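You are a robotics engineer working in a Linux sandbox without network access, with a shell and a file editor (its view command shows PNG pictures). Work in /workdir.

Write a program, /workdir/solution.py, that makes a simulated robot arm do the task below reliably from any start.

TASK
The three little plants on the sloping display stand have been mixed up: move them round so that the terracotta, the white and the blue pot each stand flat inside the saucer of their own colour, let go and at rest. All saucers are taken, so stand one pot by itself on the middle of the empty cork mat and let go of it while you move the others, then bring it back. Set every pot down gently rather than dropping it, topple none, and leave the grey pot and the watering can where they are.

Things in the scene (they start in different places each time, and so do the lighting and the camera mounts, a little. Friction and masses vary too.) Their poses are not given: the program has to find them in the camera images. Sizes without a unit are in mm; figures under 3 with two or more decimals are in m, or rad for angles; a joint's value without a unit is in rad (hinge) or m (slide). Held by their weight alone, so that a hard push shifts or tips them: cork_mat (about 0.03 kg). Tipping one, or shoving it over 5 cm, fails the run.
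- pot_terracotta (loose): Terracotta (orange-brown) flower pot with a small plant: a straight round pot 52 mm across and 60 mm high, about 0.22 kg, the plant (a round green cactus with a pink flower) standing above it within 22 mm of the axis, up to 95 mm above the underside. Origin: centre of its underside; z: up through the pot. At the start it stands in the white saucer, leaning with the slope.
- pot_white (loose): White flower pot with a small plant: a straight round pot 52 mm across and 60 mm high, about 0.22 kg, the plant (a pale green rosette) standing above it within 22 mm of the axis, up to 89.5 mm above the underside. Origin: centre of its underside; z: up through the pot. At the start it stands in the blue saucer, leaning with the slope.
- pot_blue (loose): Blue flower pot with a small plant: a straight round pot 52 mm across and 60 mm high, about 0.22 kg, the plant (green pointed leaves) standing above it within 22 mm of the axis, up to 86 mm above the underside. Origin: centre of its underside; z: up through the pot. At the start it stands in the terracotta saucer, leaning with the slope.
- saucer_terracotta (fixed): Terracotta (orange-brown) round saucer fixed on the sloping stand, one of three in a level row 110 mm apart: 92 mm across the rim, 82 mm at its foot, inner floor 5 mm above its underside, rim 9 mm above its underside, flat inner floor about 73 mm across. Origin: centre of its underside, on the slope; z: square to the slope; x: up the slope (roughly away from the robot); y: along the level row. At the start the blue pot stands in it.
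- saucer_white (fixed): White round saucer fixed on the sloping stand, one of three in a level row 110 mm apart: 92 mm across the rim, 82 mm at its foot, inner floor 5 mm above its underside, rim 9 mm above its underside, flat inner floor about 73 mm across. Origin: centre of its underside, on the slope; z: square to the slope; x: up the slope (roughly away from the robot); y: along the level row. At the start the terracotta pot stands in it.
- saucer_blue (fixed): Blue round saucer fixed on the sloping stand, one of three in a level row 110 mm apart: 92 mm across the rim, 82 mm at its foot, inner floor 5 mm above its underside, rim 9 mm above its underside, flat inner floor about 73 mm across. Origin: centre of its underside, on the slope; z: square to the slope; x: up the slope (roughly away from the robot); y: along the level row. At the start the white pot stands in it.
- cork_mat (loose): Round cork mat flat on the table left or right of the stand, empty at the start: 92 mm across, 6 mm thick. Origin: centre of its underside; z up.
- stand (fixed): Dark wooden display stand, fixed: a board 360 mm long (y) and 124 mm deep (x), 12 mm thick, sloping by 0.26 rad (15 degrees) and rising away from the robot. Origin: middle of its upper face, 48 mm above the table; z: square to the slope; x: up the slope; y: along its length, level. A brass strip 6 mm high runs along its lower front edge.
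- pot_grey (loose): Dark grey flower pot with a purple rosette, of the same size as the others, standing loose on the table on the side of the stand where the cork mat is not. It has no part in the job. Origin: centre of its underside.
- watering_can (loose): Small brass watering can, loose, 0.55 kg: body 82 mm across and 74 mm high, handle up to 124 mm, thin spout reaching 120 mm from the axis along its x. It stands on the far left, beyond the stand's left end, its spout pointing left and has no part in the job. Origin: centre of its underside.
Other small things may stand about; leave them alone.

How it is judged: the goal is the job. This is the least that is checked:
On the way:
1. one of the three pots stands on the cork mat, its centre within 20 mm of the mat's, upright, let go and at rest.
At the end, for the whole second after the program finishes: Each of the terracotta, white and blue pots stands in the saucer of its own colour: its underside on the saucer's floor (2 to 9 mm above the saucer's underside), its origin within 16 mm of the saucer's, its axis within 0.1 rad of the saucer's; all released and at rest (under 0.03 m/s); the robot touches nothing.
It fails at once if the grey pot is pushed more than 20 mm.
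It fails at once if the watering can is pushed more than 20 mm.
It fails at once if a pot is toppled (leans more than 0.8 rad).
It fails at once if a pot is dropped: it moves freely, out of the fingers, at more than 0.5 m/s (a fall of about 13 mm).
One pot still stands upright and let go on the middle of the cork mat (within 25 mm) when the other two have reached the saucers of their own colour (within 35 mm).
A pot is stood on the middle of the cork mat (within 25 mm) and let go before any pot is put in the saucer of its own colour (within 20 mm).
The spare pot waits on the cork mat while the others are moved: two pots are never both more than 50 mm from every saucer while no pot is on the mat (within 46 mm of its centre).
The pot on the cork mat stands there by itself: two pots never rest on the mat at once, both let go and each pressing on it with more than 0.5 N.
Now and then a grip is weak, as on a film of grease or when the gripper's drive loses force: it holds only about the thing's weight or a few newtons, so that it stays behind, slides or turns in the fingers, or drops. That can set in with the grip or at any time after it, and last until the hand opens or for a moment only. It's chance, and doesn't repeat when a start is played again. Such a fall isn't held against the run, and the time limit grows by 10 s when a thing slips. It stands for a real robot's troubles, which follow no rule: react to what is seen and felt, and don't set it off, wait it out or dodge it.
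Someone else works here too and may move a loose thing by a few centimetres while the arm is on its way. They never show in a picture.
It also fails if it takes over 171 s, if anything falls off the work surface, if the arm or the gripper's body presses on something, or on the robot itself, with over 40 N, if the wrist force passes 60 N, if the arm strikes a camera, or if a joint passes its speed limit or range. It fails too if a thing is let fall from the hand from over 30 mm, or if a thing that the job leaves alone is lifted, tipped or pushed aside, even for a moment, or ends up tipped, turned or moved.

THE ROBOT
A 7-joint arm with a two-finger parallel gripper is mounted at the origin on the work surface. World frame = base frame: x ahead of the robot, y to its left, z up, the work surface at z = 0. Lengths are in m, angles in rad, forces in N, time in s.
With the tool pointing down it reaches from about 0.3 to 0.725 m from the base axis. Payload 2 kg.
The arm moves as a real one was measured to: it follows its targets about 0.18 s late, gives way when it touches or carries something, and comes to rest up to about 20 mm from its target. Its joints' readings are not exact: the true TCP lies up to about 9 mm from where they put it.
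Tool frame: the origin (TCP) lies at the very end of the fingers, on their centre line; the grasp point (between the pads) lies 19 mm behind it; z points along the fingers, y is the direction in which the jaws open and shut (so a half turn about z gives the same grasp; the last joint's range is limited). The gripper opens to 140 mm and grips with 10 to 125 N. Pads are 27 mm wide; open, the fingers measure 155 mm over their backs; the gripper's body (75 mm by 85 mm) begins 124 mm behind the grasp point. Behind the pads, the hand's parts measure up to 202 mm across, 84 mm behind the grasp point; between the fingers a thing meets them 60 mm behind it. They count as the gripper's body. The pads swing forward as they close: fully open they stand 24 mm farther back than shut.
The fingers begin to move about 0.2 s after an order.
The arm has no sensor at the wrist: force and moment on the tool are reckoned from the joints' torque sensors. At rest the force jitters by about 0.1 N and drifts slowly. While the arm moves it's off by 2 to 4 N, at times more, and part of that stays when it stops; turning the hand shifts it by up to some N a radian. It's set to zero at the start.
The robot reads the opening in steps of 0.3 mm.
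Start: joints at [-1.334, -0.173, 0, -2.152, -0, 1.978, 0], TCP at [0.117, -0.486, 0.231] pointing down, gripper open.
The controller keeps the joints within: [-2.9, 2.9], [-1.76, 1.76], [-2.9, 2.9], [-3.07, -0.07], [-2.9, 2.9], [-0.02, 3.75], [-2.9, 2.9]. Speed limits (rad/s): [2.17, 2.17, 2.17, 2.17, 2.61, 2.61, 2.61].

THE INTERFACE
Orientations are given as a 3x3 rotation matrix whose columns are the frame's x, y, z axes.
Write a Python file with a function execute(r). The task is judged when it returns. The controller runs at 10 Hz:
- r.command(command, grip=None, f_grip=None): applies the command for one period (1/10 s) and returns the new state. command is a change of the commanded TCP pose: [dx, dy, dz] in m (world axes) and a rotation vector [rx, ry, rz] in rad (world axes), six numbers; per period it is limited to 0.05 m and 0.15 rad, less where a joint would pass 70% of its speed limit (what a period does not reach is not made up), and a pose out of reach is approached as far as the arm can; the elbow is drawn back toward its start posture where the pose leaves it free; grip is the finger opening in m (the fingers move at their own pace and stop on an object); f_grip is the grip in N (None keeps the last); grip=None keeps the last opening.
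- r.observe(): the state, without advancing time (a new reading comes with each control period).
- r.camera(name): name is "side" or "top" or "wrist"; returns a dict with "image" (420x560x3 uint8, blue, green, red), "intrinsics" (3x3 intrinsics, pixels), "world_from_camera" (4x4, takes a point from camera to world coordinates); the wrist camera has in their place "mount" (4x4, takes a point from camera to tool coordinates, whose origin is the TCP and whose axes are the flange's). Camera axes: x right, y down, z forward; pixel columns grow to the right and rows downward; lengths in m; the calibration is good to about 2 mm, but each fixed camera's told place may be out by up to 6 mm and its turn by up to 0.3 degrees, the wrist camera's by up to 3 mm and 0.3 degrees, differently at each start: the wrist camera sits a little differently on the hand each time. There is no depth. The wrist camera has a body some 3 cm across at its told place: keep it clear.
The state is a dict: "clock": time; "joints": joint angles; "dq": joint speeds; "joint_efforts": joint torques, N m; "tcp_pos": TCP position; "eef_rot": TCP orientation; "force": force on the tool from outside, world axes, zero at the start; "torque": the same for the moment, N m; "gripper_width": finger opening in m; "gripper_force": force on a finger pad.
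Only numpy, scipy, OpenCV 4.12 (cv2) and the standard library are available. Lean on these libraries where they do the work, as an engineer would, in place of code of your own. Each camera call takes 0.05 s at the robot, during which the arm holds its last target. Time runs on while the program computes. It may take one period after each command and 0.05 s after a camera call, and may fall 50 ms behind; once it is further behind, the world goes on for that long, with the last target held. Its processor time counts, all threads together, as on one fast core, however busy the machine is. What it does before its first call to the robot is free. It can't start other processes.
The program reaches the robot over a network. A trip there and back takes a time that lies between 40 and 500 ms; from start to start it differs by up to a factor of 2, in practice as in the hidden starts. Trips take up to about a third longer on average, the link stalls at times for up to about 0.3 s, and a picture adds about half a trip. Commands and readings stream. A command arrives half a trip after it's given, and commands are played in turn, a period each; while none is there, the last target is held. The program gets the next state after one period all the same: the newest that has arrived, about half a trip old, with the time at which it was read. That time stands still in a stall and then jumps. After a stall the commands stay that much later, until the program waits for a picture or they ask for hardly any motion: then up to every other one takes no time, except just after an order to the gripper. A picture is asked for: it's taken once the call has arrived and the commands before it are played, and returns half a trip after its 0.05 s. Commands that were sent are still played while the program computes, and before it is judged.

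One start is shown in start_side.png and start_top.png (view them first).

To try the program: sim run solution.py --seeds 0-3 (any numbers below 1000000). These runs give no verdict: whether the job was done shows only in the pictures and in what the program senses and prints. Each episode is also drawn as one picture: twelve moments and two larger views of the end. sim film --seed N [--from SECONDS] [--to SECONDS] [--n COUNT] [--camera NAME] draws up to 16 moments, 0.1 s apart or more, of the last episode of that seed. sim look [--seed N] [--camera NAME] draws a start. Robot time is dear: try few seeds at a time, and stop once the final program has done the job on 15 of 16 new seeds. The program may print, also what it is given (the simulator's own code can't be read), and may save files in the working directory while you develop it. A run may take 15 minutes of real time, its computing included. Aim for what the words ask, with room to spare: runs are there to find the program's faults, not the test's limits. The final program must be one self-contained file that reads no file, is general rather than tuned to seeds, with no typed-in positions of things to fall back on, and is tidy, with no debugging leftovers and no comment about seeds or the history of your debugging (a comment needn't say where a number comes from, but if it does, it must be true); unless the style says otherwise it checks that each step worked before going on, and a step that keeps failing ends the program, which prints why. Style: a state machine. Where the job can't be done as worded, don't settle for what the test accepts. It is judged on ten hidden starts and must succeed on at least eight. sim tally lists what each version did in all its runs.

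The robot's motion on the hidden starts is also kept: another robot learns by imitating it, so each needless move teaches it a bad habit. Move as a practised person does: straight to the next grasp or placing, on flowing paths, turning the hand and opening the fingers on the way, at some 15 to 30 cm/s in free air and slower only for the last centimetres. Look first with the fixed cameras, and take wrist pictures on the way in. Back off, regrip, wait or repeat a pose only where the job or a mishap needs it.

View /workdir/start_side.png

View /workdir/start_top.png

```bash
cd /workdir; ls -la; sim --help; sim run --help; sim look --help; sim film --help; nproc; python3 -V
```

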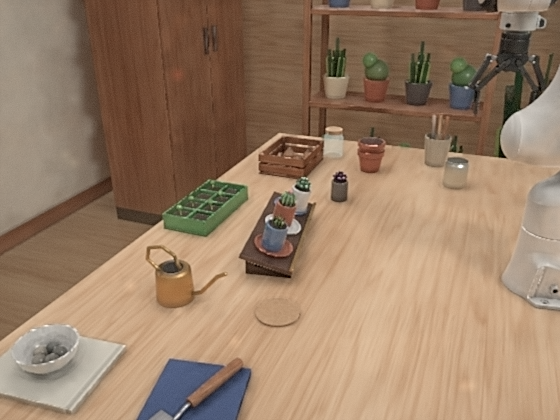

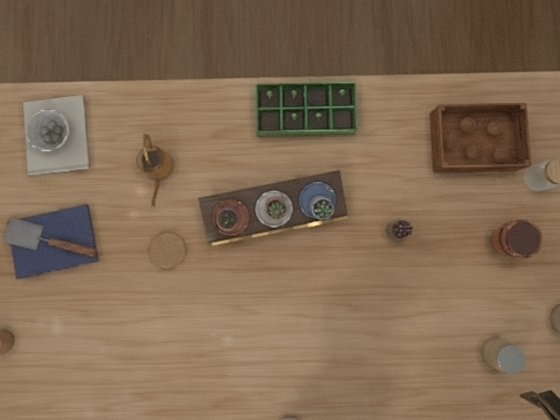

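```text
total 624
drwxr-xr-x  3 agent agent   4096 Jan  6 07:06 .
drwxr-xr-x 23 root  root    4096 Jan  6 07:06 ..
drwxr-xr-x  2 agent agent   4096 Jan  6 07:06 pics
-rw-r--r--  1 agent agent 333151 Jan  1  1970 start_side.png
-rw-r--r--  1 agent agent 290463 Jan  1  1970 start_top.png
usage: sim [-h] {run,look,film,tally} ...

positional arguments:
  {run,look,film,tally}

options:
  -h, --help            show this help message and exit
usage: sim run [-h] [--seeds SEEDS] [--film] program

positional arguments:
  program

options:
  -h, --help     show this help message and exit
  --seeds SEEDS
  --film
usage: sim look [-h] [--seed SEED] [--camera CAMERA]

options:
  -h, --help       show this help message and exit
  --seed SEED
  --camera CAMERA
usage: sim film [-h] [--seed SEED] [--from START] [--to STOP] [--n N]
                [--camera CAMERA]

options:
  -h, --help       show this help message and exit
  --seed SEED
  --from START
  --to STOP
  --n N
  --camera CAMERA
4
Python 3.13.15
```

```bash
cd /workdir; for s in 1 2 3; do sim look --seed $s; done; sim look --seed 1 --camera wrist; ls pics; python3 -c "import cv2,scipy,numpy;print(cv2.__version__,scipy.__version__,numpy.__version__)"; pip list 2>/dev/null | head -30
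```

```text
picture: /workdir/pics/look_1.png
picture: /workdir/pics/look_2.png
picture: /workdir/pics/look_3.png
picture: /workdir/pics/look_4.png
look_1.png
look_2.png
look_3.png
look_4.png
4.12.0 1.16.1 2.3.5
```

View /workdir/pics/look_1.png

View /workdir/pics/look_2.png

View /workdir/pics/look_4.png

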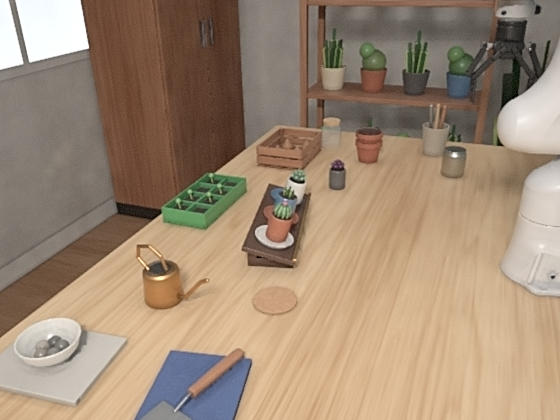

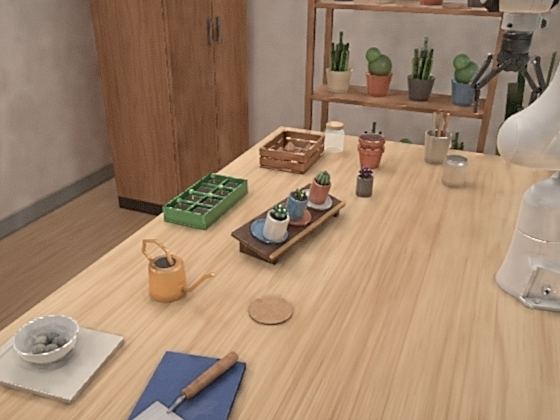

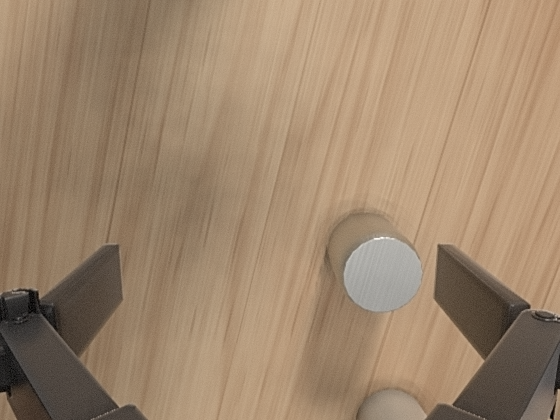

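```bash
cd /workdir; mkdir -p d; cat > probe.py <<'E'
import numpy as np, cv2, pickle, time
def execute(r):
    np.set_printoptions(precision=4,suppress=True)
    s=r.observe(); print(s)
    out={}
    for n in ("top","side","wrist"):
        c=r.camera(n); out[n]=c
        print(n,{k:v for k,v in c.items() if k!='image'}, r.observe()['clock'])
    pickle.dump(out,open('/workdir/d/p%d.pkl'%int(time.time()*1000),'wb'))
E
sim run probe.py --seeds 0-0; ls d
for s in $(seq 0 23); do f=$(sim look --seed $s --camera top | awk '{print $2}'); cp $f d/top_$s.png; done
python3 -c "
import cv2,numpy as np
I=[cv2.imread(f'd/top_{s}.png')[70:340,70:490] for s in range(24)]
cv2.imwrite('d/m.png',np.vstack([np.hstack(I[i:i+4]) for i in range(0,24,4)]))"
```

View /workdir/d/m.png

```text
seed 0: ran (2.41 s)
  peaks (forces smoothed over 0.04 s; joint_speed as a share of its limit): {'wrist_N': 0.05, 'joint_speed': 0.0}
  printed:
    {'clock': 0.0, 'joints': array([-1.334 , -0.1735,  0.    , -2.1544, -0.    ,  1.9783,  0.    ]), 'dq': array([-0.0014, -0.0004, -0.0009,  0.0003,  0.0006,  0.0022,  0.0003]), 'joint_efforts': array([ -0.0314, -25.8193,  -0.1744,  24.223 ,   0.6378,   2.6477,
             0.0769]), 'tcp_pos': array([ 0.117 , -0.4849,  0.2299]), 'eef_rot': array([[ 0.2346, -0.9721, -0.0006],
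           [-0.9721, -0.2346,  0.0026],
           [-0.0026,  0.    , -1.    ]]), 'force': array([0., 0., 0.]), 'torque': array([-0.0018, -0.0012, -0.0027]), 'gripper_force': 0.0, 'gripper_width': 0.139968}
    top {'intrinsics': array([[462.7779,   0.    , 273.8767],
           [  0.    , 462.7779, 205.6548],
           [  0.    ,   0.    ,   1.    ]]), 'world_from_camera': array([[-0.0073, -0.9935,  0.1136,  0.4717],
           [-1.    ,  0.0071, -0.0028,  0.0153],
           [ 0.002 , -0.1136, -0.9935,  1.1966],
           [ 0.    ,  0.    ,  0.    ,  1.    ]])} 0.275
    side {'intrinsics': array([[522.9814,   0.    , 276.936 ],
           [  0.    , 522.9814, 210.8494],
           [  0.    ,   0.    ,   1.    ]]), 'world_from_camera': array([[-0.9219, -0.1832,  0.3413,  0.1577],
           [-0.387 ,  0.3971, -0.8322,  1.0982],
           [ 0.0169, -0.8993, -0.437 ,  0.6273],
           [ 0.    ,  0.    ,  0.    ,  1.    ]])} 0.6333
    wrist {'intrinsics': array([[470.2759,   0.    , 272.3404],
           [  0.    , 470.2759, 206.8558],
           [  0.    ,   0.    ,   1.    ]]), 'mount': array([[ 0.0004,  0.9755,  0.2201, -0.074 ],
           [-1.    ,  0.0001,  0.001 ,  0.0047],
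           [ 0.001 , -0.2201,  0.9755, -0.224 ],
           [ 0.    ,  0.    ,  0.    ,  1.    ]])} 0.9917
1 run
p1799219240996.pkl
```

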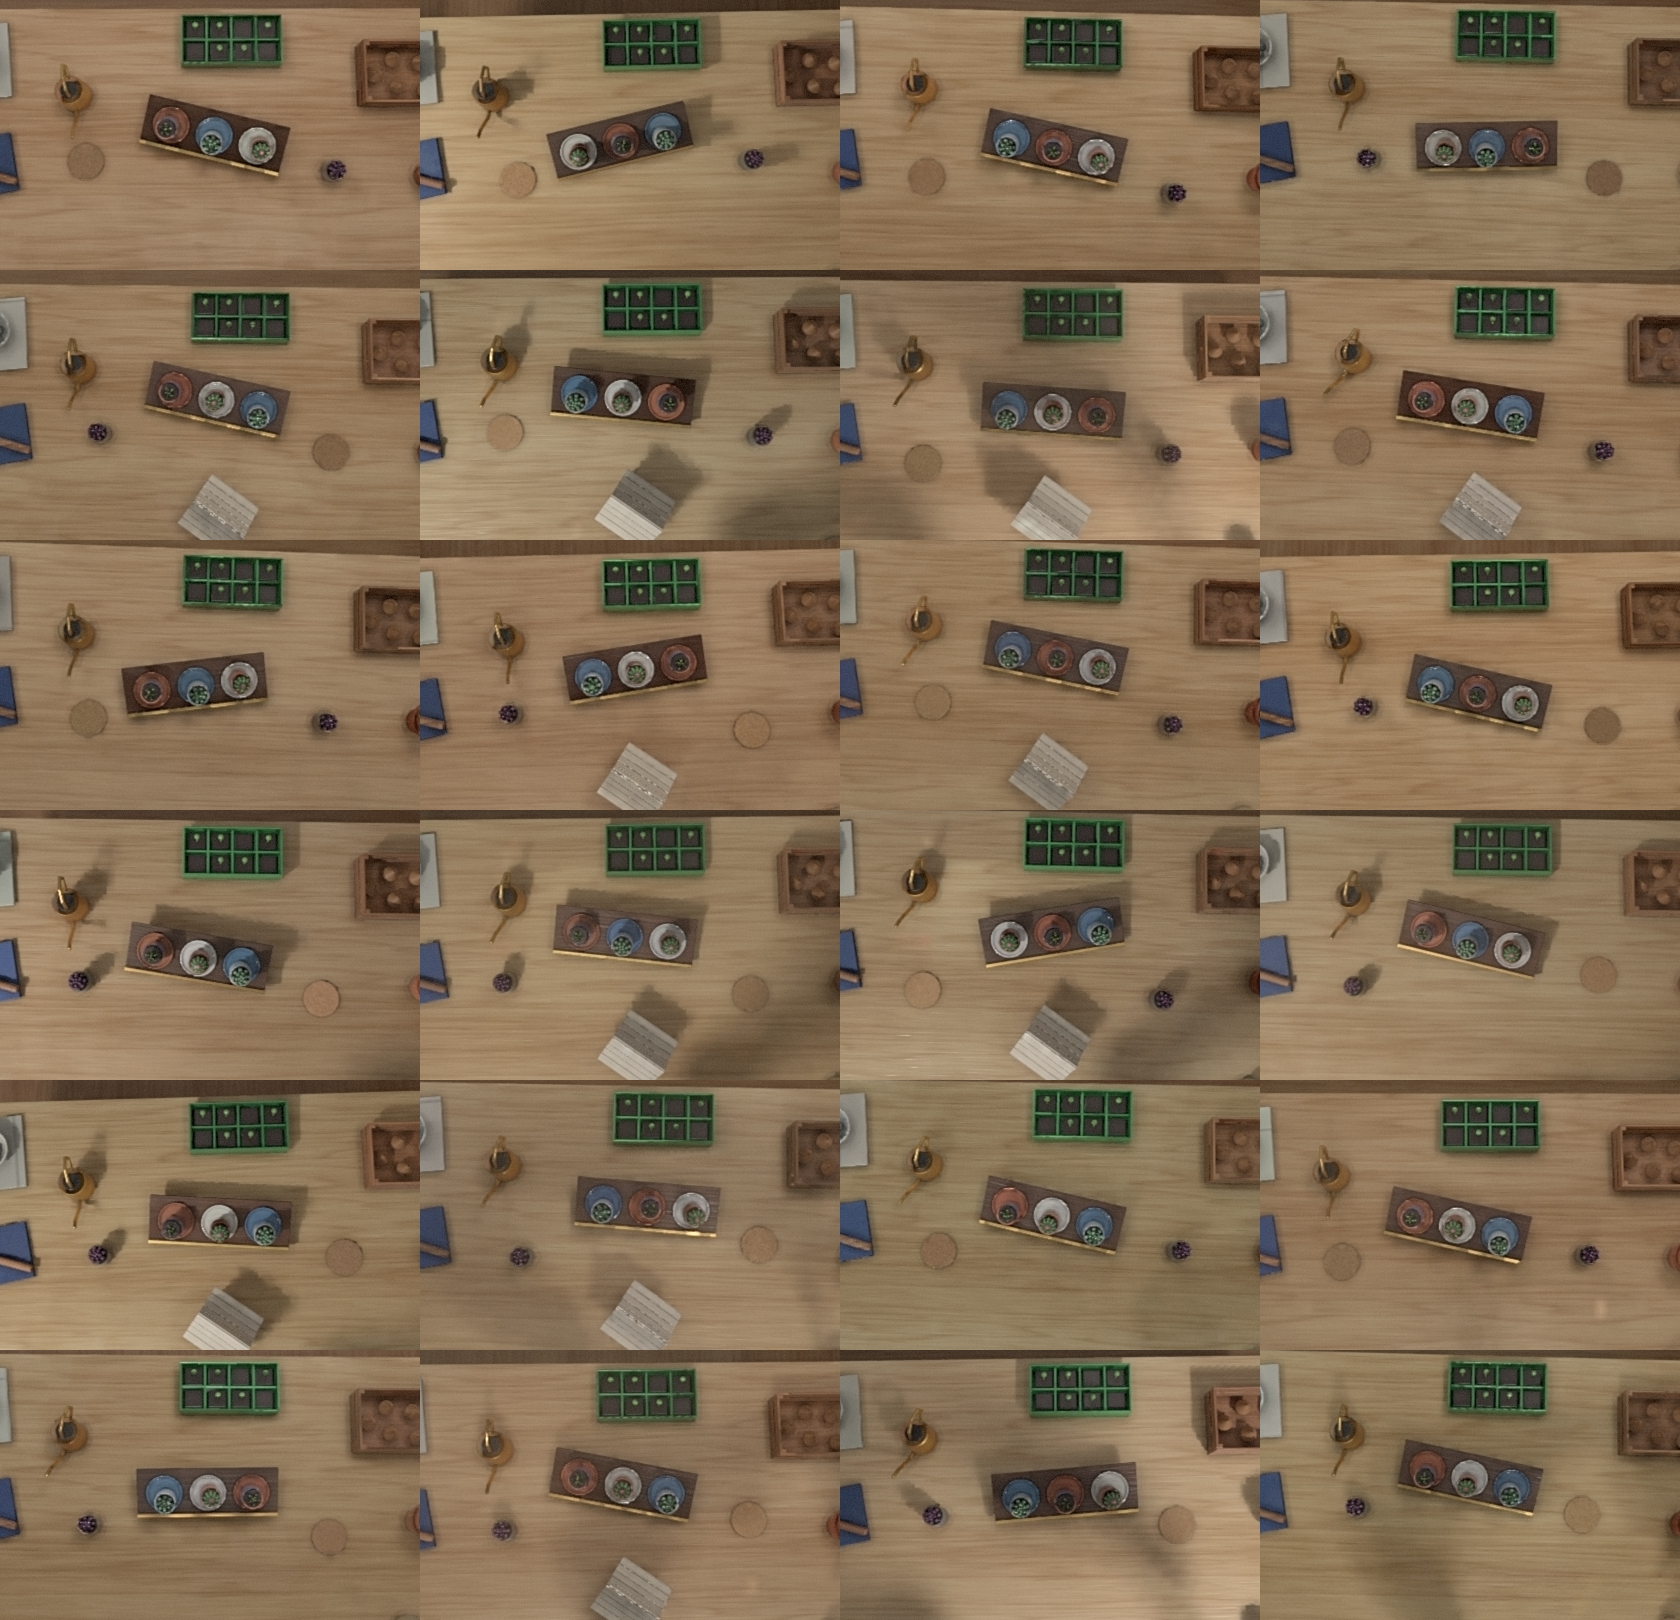

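```bash
cd /workdir; for s in 4 5 6 9; do f=$(sim look --seed $s --camera side | awk '{print $2}'); cp $f d/side_$s.png; done
python3 -c "
import cv2,numpy as np
I=[cv2.imread(f'd/side_{s}.png') for s in (4,5,6,9)]
cv2.imwrite('d/m.png',cv2.resize(np.vstack([np.hstack(I[i:i+2]) for i in range(0,4,2)]),None,fx=1.5,fy=1.5,interpolation=cv2.INTER_CUBIC))"
```

View /workdir/d/m.png

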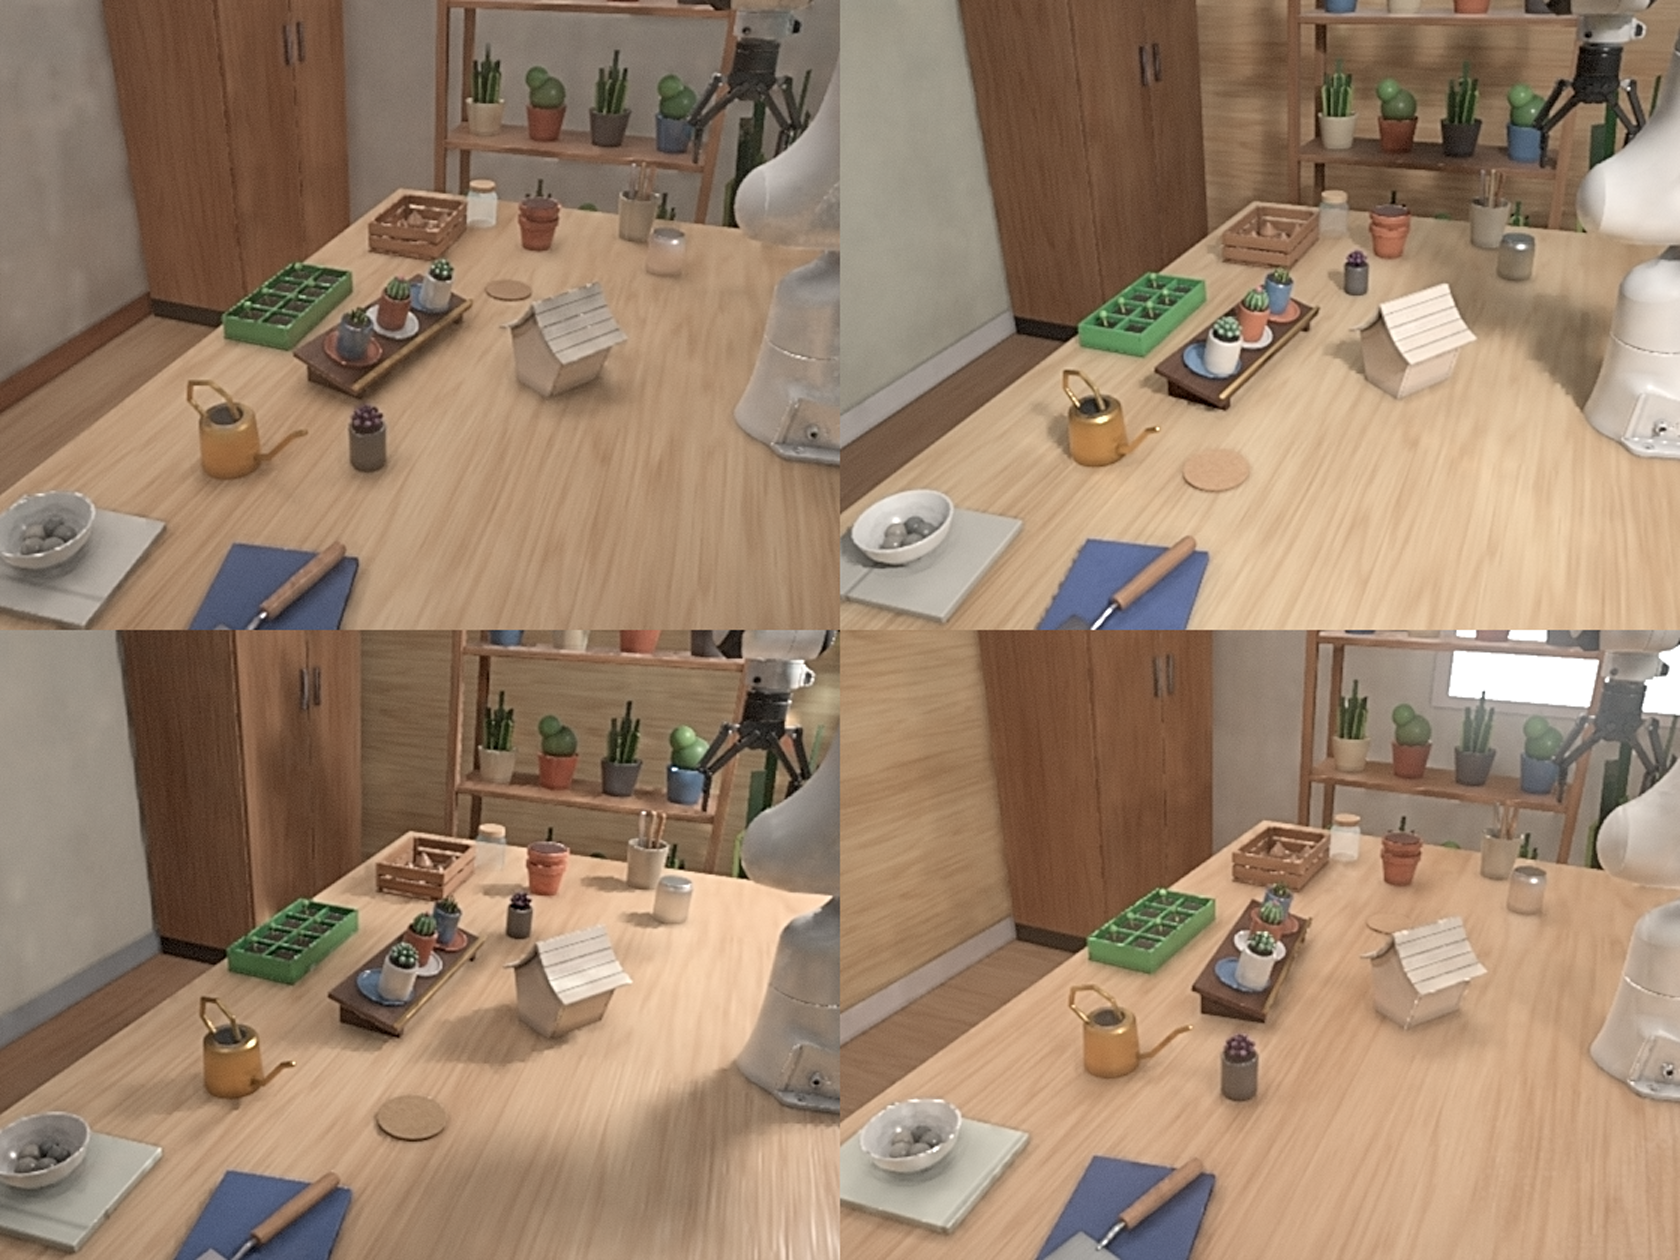

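```bash
cd /workdir; cat > top0.py <<'E'
import numpy as np, cv2
from scipy.spatial.transform import Rotation as Rot
SLOPE=0.26
def project(K,T,P):
    q=(P-T[:3,3])@T[:3,:3]
    return q[...,:2]/q[...,2:]*np.diag(K)[:2]+K[:2,2]
def rectify(img,K,T,o,ex,ey,nx,ny):
    H=K@T[:3,:3].T@np.c_[ey,ex,o-T[:3,3]]
    return cv2.warpPerspective(img,H,(ny,nx),flags=cv2.INTER_LINEAR|cv2.WARP_INVERSE_MAP,borderMode=cv2.BORDER_REPLICATE)
def find_stand(c):
    K,T=c['intrinsics'],c['world_from_camera'];s=0.003
    o=np.array([0.3,-0.42,0.048])
    g=np.log(cv2.cvtColor(c['image'],cv2.COLOR_BGR2GRAY).astype(np.float32)+5)
    m=rectify(g,K,T,o,np.array([s,0,0]),np.array([0,s,0]),180,280)
    X,Y=np.mgrid[-45:46,-72:73]*s
    best=(-9,)
    for yaw in np.arange(-.5,.501,.025):
        u=X*np.cos(yaw)+Y*np.sin(yaw);v=-X*np.sin(yaw)+Y*np.cos(yaw)
        d=np.maximum(abs(u)-.06,abs(v)-.18)
        sau=np.min([np.hypot(u,v-k*.11) for k in(-1,0,1)],0)<.048
        a=(d<0)&(d>-.02)&~sau&(u>-.05);b=(d>0)&(d<.012)
        t=(b/b.sum()-a/a.sum()).astype(np.float32)
        r=cv2.matchTemplate(m,t,cv2.TM_CCORR)
        _,v,_,l=cv2.minMaxLoc(r)
        if v>best[0]:best=(v,o+[(l[1]+45)*s,(l[0]+72)*s,0],yaw)
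    return best
def find_mat(c):
    K,T=c['intrinsics'],c['world_from_camera'];s=0.002
    o=np.array([0.25,-0.55,0.006])
    m=rectify(np.log(c['image'].astype(np.float32)+5),K,T,o,np.array([s,0,0]),np.array([0,s,0]),230,550)
    m=cv2.GaussianBlur(m,(0,0),0.8)
    gx=cv2.Sobel(m,-1,0,1)/8;gy=cv2.Sobel(m,-1,1,0)/8
    acc=0;R=23;n=48
    for a in np.arange(n)*2*np.pi/n:
        d=np.linalg.norm(gx*np.cos(a)+gy*np.sin(a),axis=2);t=np.linalg.norm(gy*np.cos(a)-gx*np.sin(a),axis=2)
        e=(d*d-t*t)/(d*d+t*t+.02**2)
        i,j=int(round(R*np.cos(a))),int(round(R*np.sin(a)))
        acc=acc+e[R+i:e.shape[0]-R+i,R+j:e.shape[1]-R+j]/n
    return acc,o+[R*s,R*s,0],s
if __name__=='__main__':
    import pickle,glob
    c=pickle.load(open(glob.glob('d/p1*.pkl')[0],'rb'))['top']
    for k in range(24):
        c['image']=cv2.imread(f'd/top_{k}.png')
        b=find_stand(c);acc,o,s=find_mat(c)
        out=[]
        for q in range(3):
            _,v,_,l=cv2.minMaxLoc(acc);out.append((round(v,2),(o[:2]+[l[1]*s,l[0]*s]).round(3).tolist()));cv2.circle(acc,l,15,0,-1)
        print(k,round(b[0],2),b[1].round(3),round(b[2],2),out)
E
python3 top0.py
```

```text
0 0.69 [ 0.609 -0.012  0.048] -0.25 [(0.91, [0.582, -0.126]), (0.84, [0.64, 0.096]), (0.81, [0.61, -0.012])]
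1 0.61 [0.591 0.021 0.048] 0.23 [(0.98, [0.568, 0.13]), (0.82, [0.594, 0.022]), (0.78, [0.62, -0.088])]
2 0.48 [ 0.576 -0.009  0.048] -0.22 [(0.92, [0.552, -0.122]), (0.85, [0.578, -0.012]), (0.75, [0.604, 0.098])]
3 0.46 [ 0.576 -0.042  0.048] 0.0 [(0.94, [0.578, 0.066]), (0.88, [0.496, -0.346]), (0.78, [0.578, -0.046])]
4 0.39 [ 0.621 -0.018  0.048] -0.22 [(0.95, [0.624, -0.02]), (0.78, [0.598, -0.128]), (0.74, [0.65, 0.088])]
5 0.57 [0.624 0.015 0.048] -0.1 [(0.95, [0.63, 0.016]), (0.92, [0.618, -0.096]), (0.85, [0.64, 0.128])]
6 0.45 [ 0.588 -0.009  0.048] -0.07 [(0.93, [0.592, -0.01]), (0.75, [0.584, -0.124]), (0.7, [0.6, 0.106])]
7 0.65 [ 0.606 -0.003  0.048] -0.17 [(0.96, [0.608, -0.002]), (0.85, [0.626, 0.11]), (0.85, [0.588, -0.114])]
8 0.61 [0.582 0.036 0.048] 0.1 [(0.96, [0.598, -0.078]), (0.84, [0.572, 0.146]), (0.77, [0.582, 0.034])]
9 0.59 [ 0.621 -0.015  0.048] 0.15 [(0.96, [0.626, -0.018]), (0.92, [0.642, -0.13]), (0.85, [0.606, 0.092])]
10 0.43 [ 0.651 -0.015  0.048] -0.2 [(0.96, [0.63, -0.126]), (0.74, [0.656, -0.016]), (0.69, [0.548, 0.298])]
11 0.48 [ 0.561 -0.018  0.048] -0.22 [(0.95, [0.536, -0.132]), (0.9, [0.478, -0.34]), (0.84, [0.562, -0.022])]
12 0.4 [0.573 0.027 0.048] -0.2 [(0.95, [0.576, 0.028]), (0.84, [0.596, 0.14]), (0.82, [0.47, -0.286])]
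13 0.32 [0.633 0.006 0.048] -0.12 [(0.93, [0.618, -0.102]), (0.74, [0.632, 0.01]), (0.65, [0.646, 0.124])]
14 0.38 [ 0.642 -0.009  0.048] 0.15 [(0.94, [0.626, 0.102]), (0.82, [0.644, -0.01]), (0.69, [0.494, 0.32])]
15 0.32 [ 0.624 -0.009  0.048] -0.25 [(0.96, [0.596, -0.112]), (0.87, [0.652, 0.106]), (0.8, [0.624, -0.004])]
16 0.34 [ 0.591 -0.03   0.048] -0.07 [(0.81, [0.588, -0.026]), (0.77, [0.596, 0.086]), (0.76, [0.578, -0.14])]
17 0.36 [ 0.63  -0.045  0.048] -0.07 [(0.82, [0.62, -0.162]), (0.77, [0.64, 0.072]), (0.69, [0.64, -0.048])]
18 0.36 [ 0.609 -0.009  0.048] -0.25 [(0.87, [0.608, -0.008]), (0.8, [0.584, -0.116]), (0.71, [0.636, 0.102])]
19 0.36 [0.585 0.03  0.048] -0.2 [(0.93, [0.584, 0.03]), (0.86, [0.608, 0.14]), (0.79, [0.558, -0.08])]
20 0.41 [0.591 0.003 0.048] 0.0 [(0.96, [0.59, 0.002]), (0.83, [0.588, 0.116]), (0.81, [0.59, -0.11])]
21 0.43 [0.609 0.015 0.048] -0.2 [(0.89, [0.61, 0.016]), (0.83, [0.586, -0.096]), (0.81, [0.632, 0.128])]
22 0.53 [ 0.588 -0.039  0.048] 0.08 [(0.79, [0.598, -0.16]), (0.75, [0.584, -0.034]), (0.69, [0.584, 0.074])]
23 0.43 [0.627 0.    0.048] -0.22 [(0.94, [0.628, -0.002]), (0.8, [0.652, 0.108]), (0.74, [0.604, -0.11])]
```

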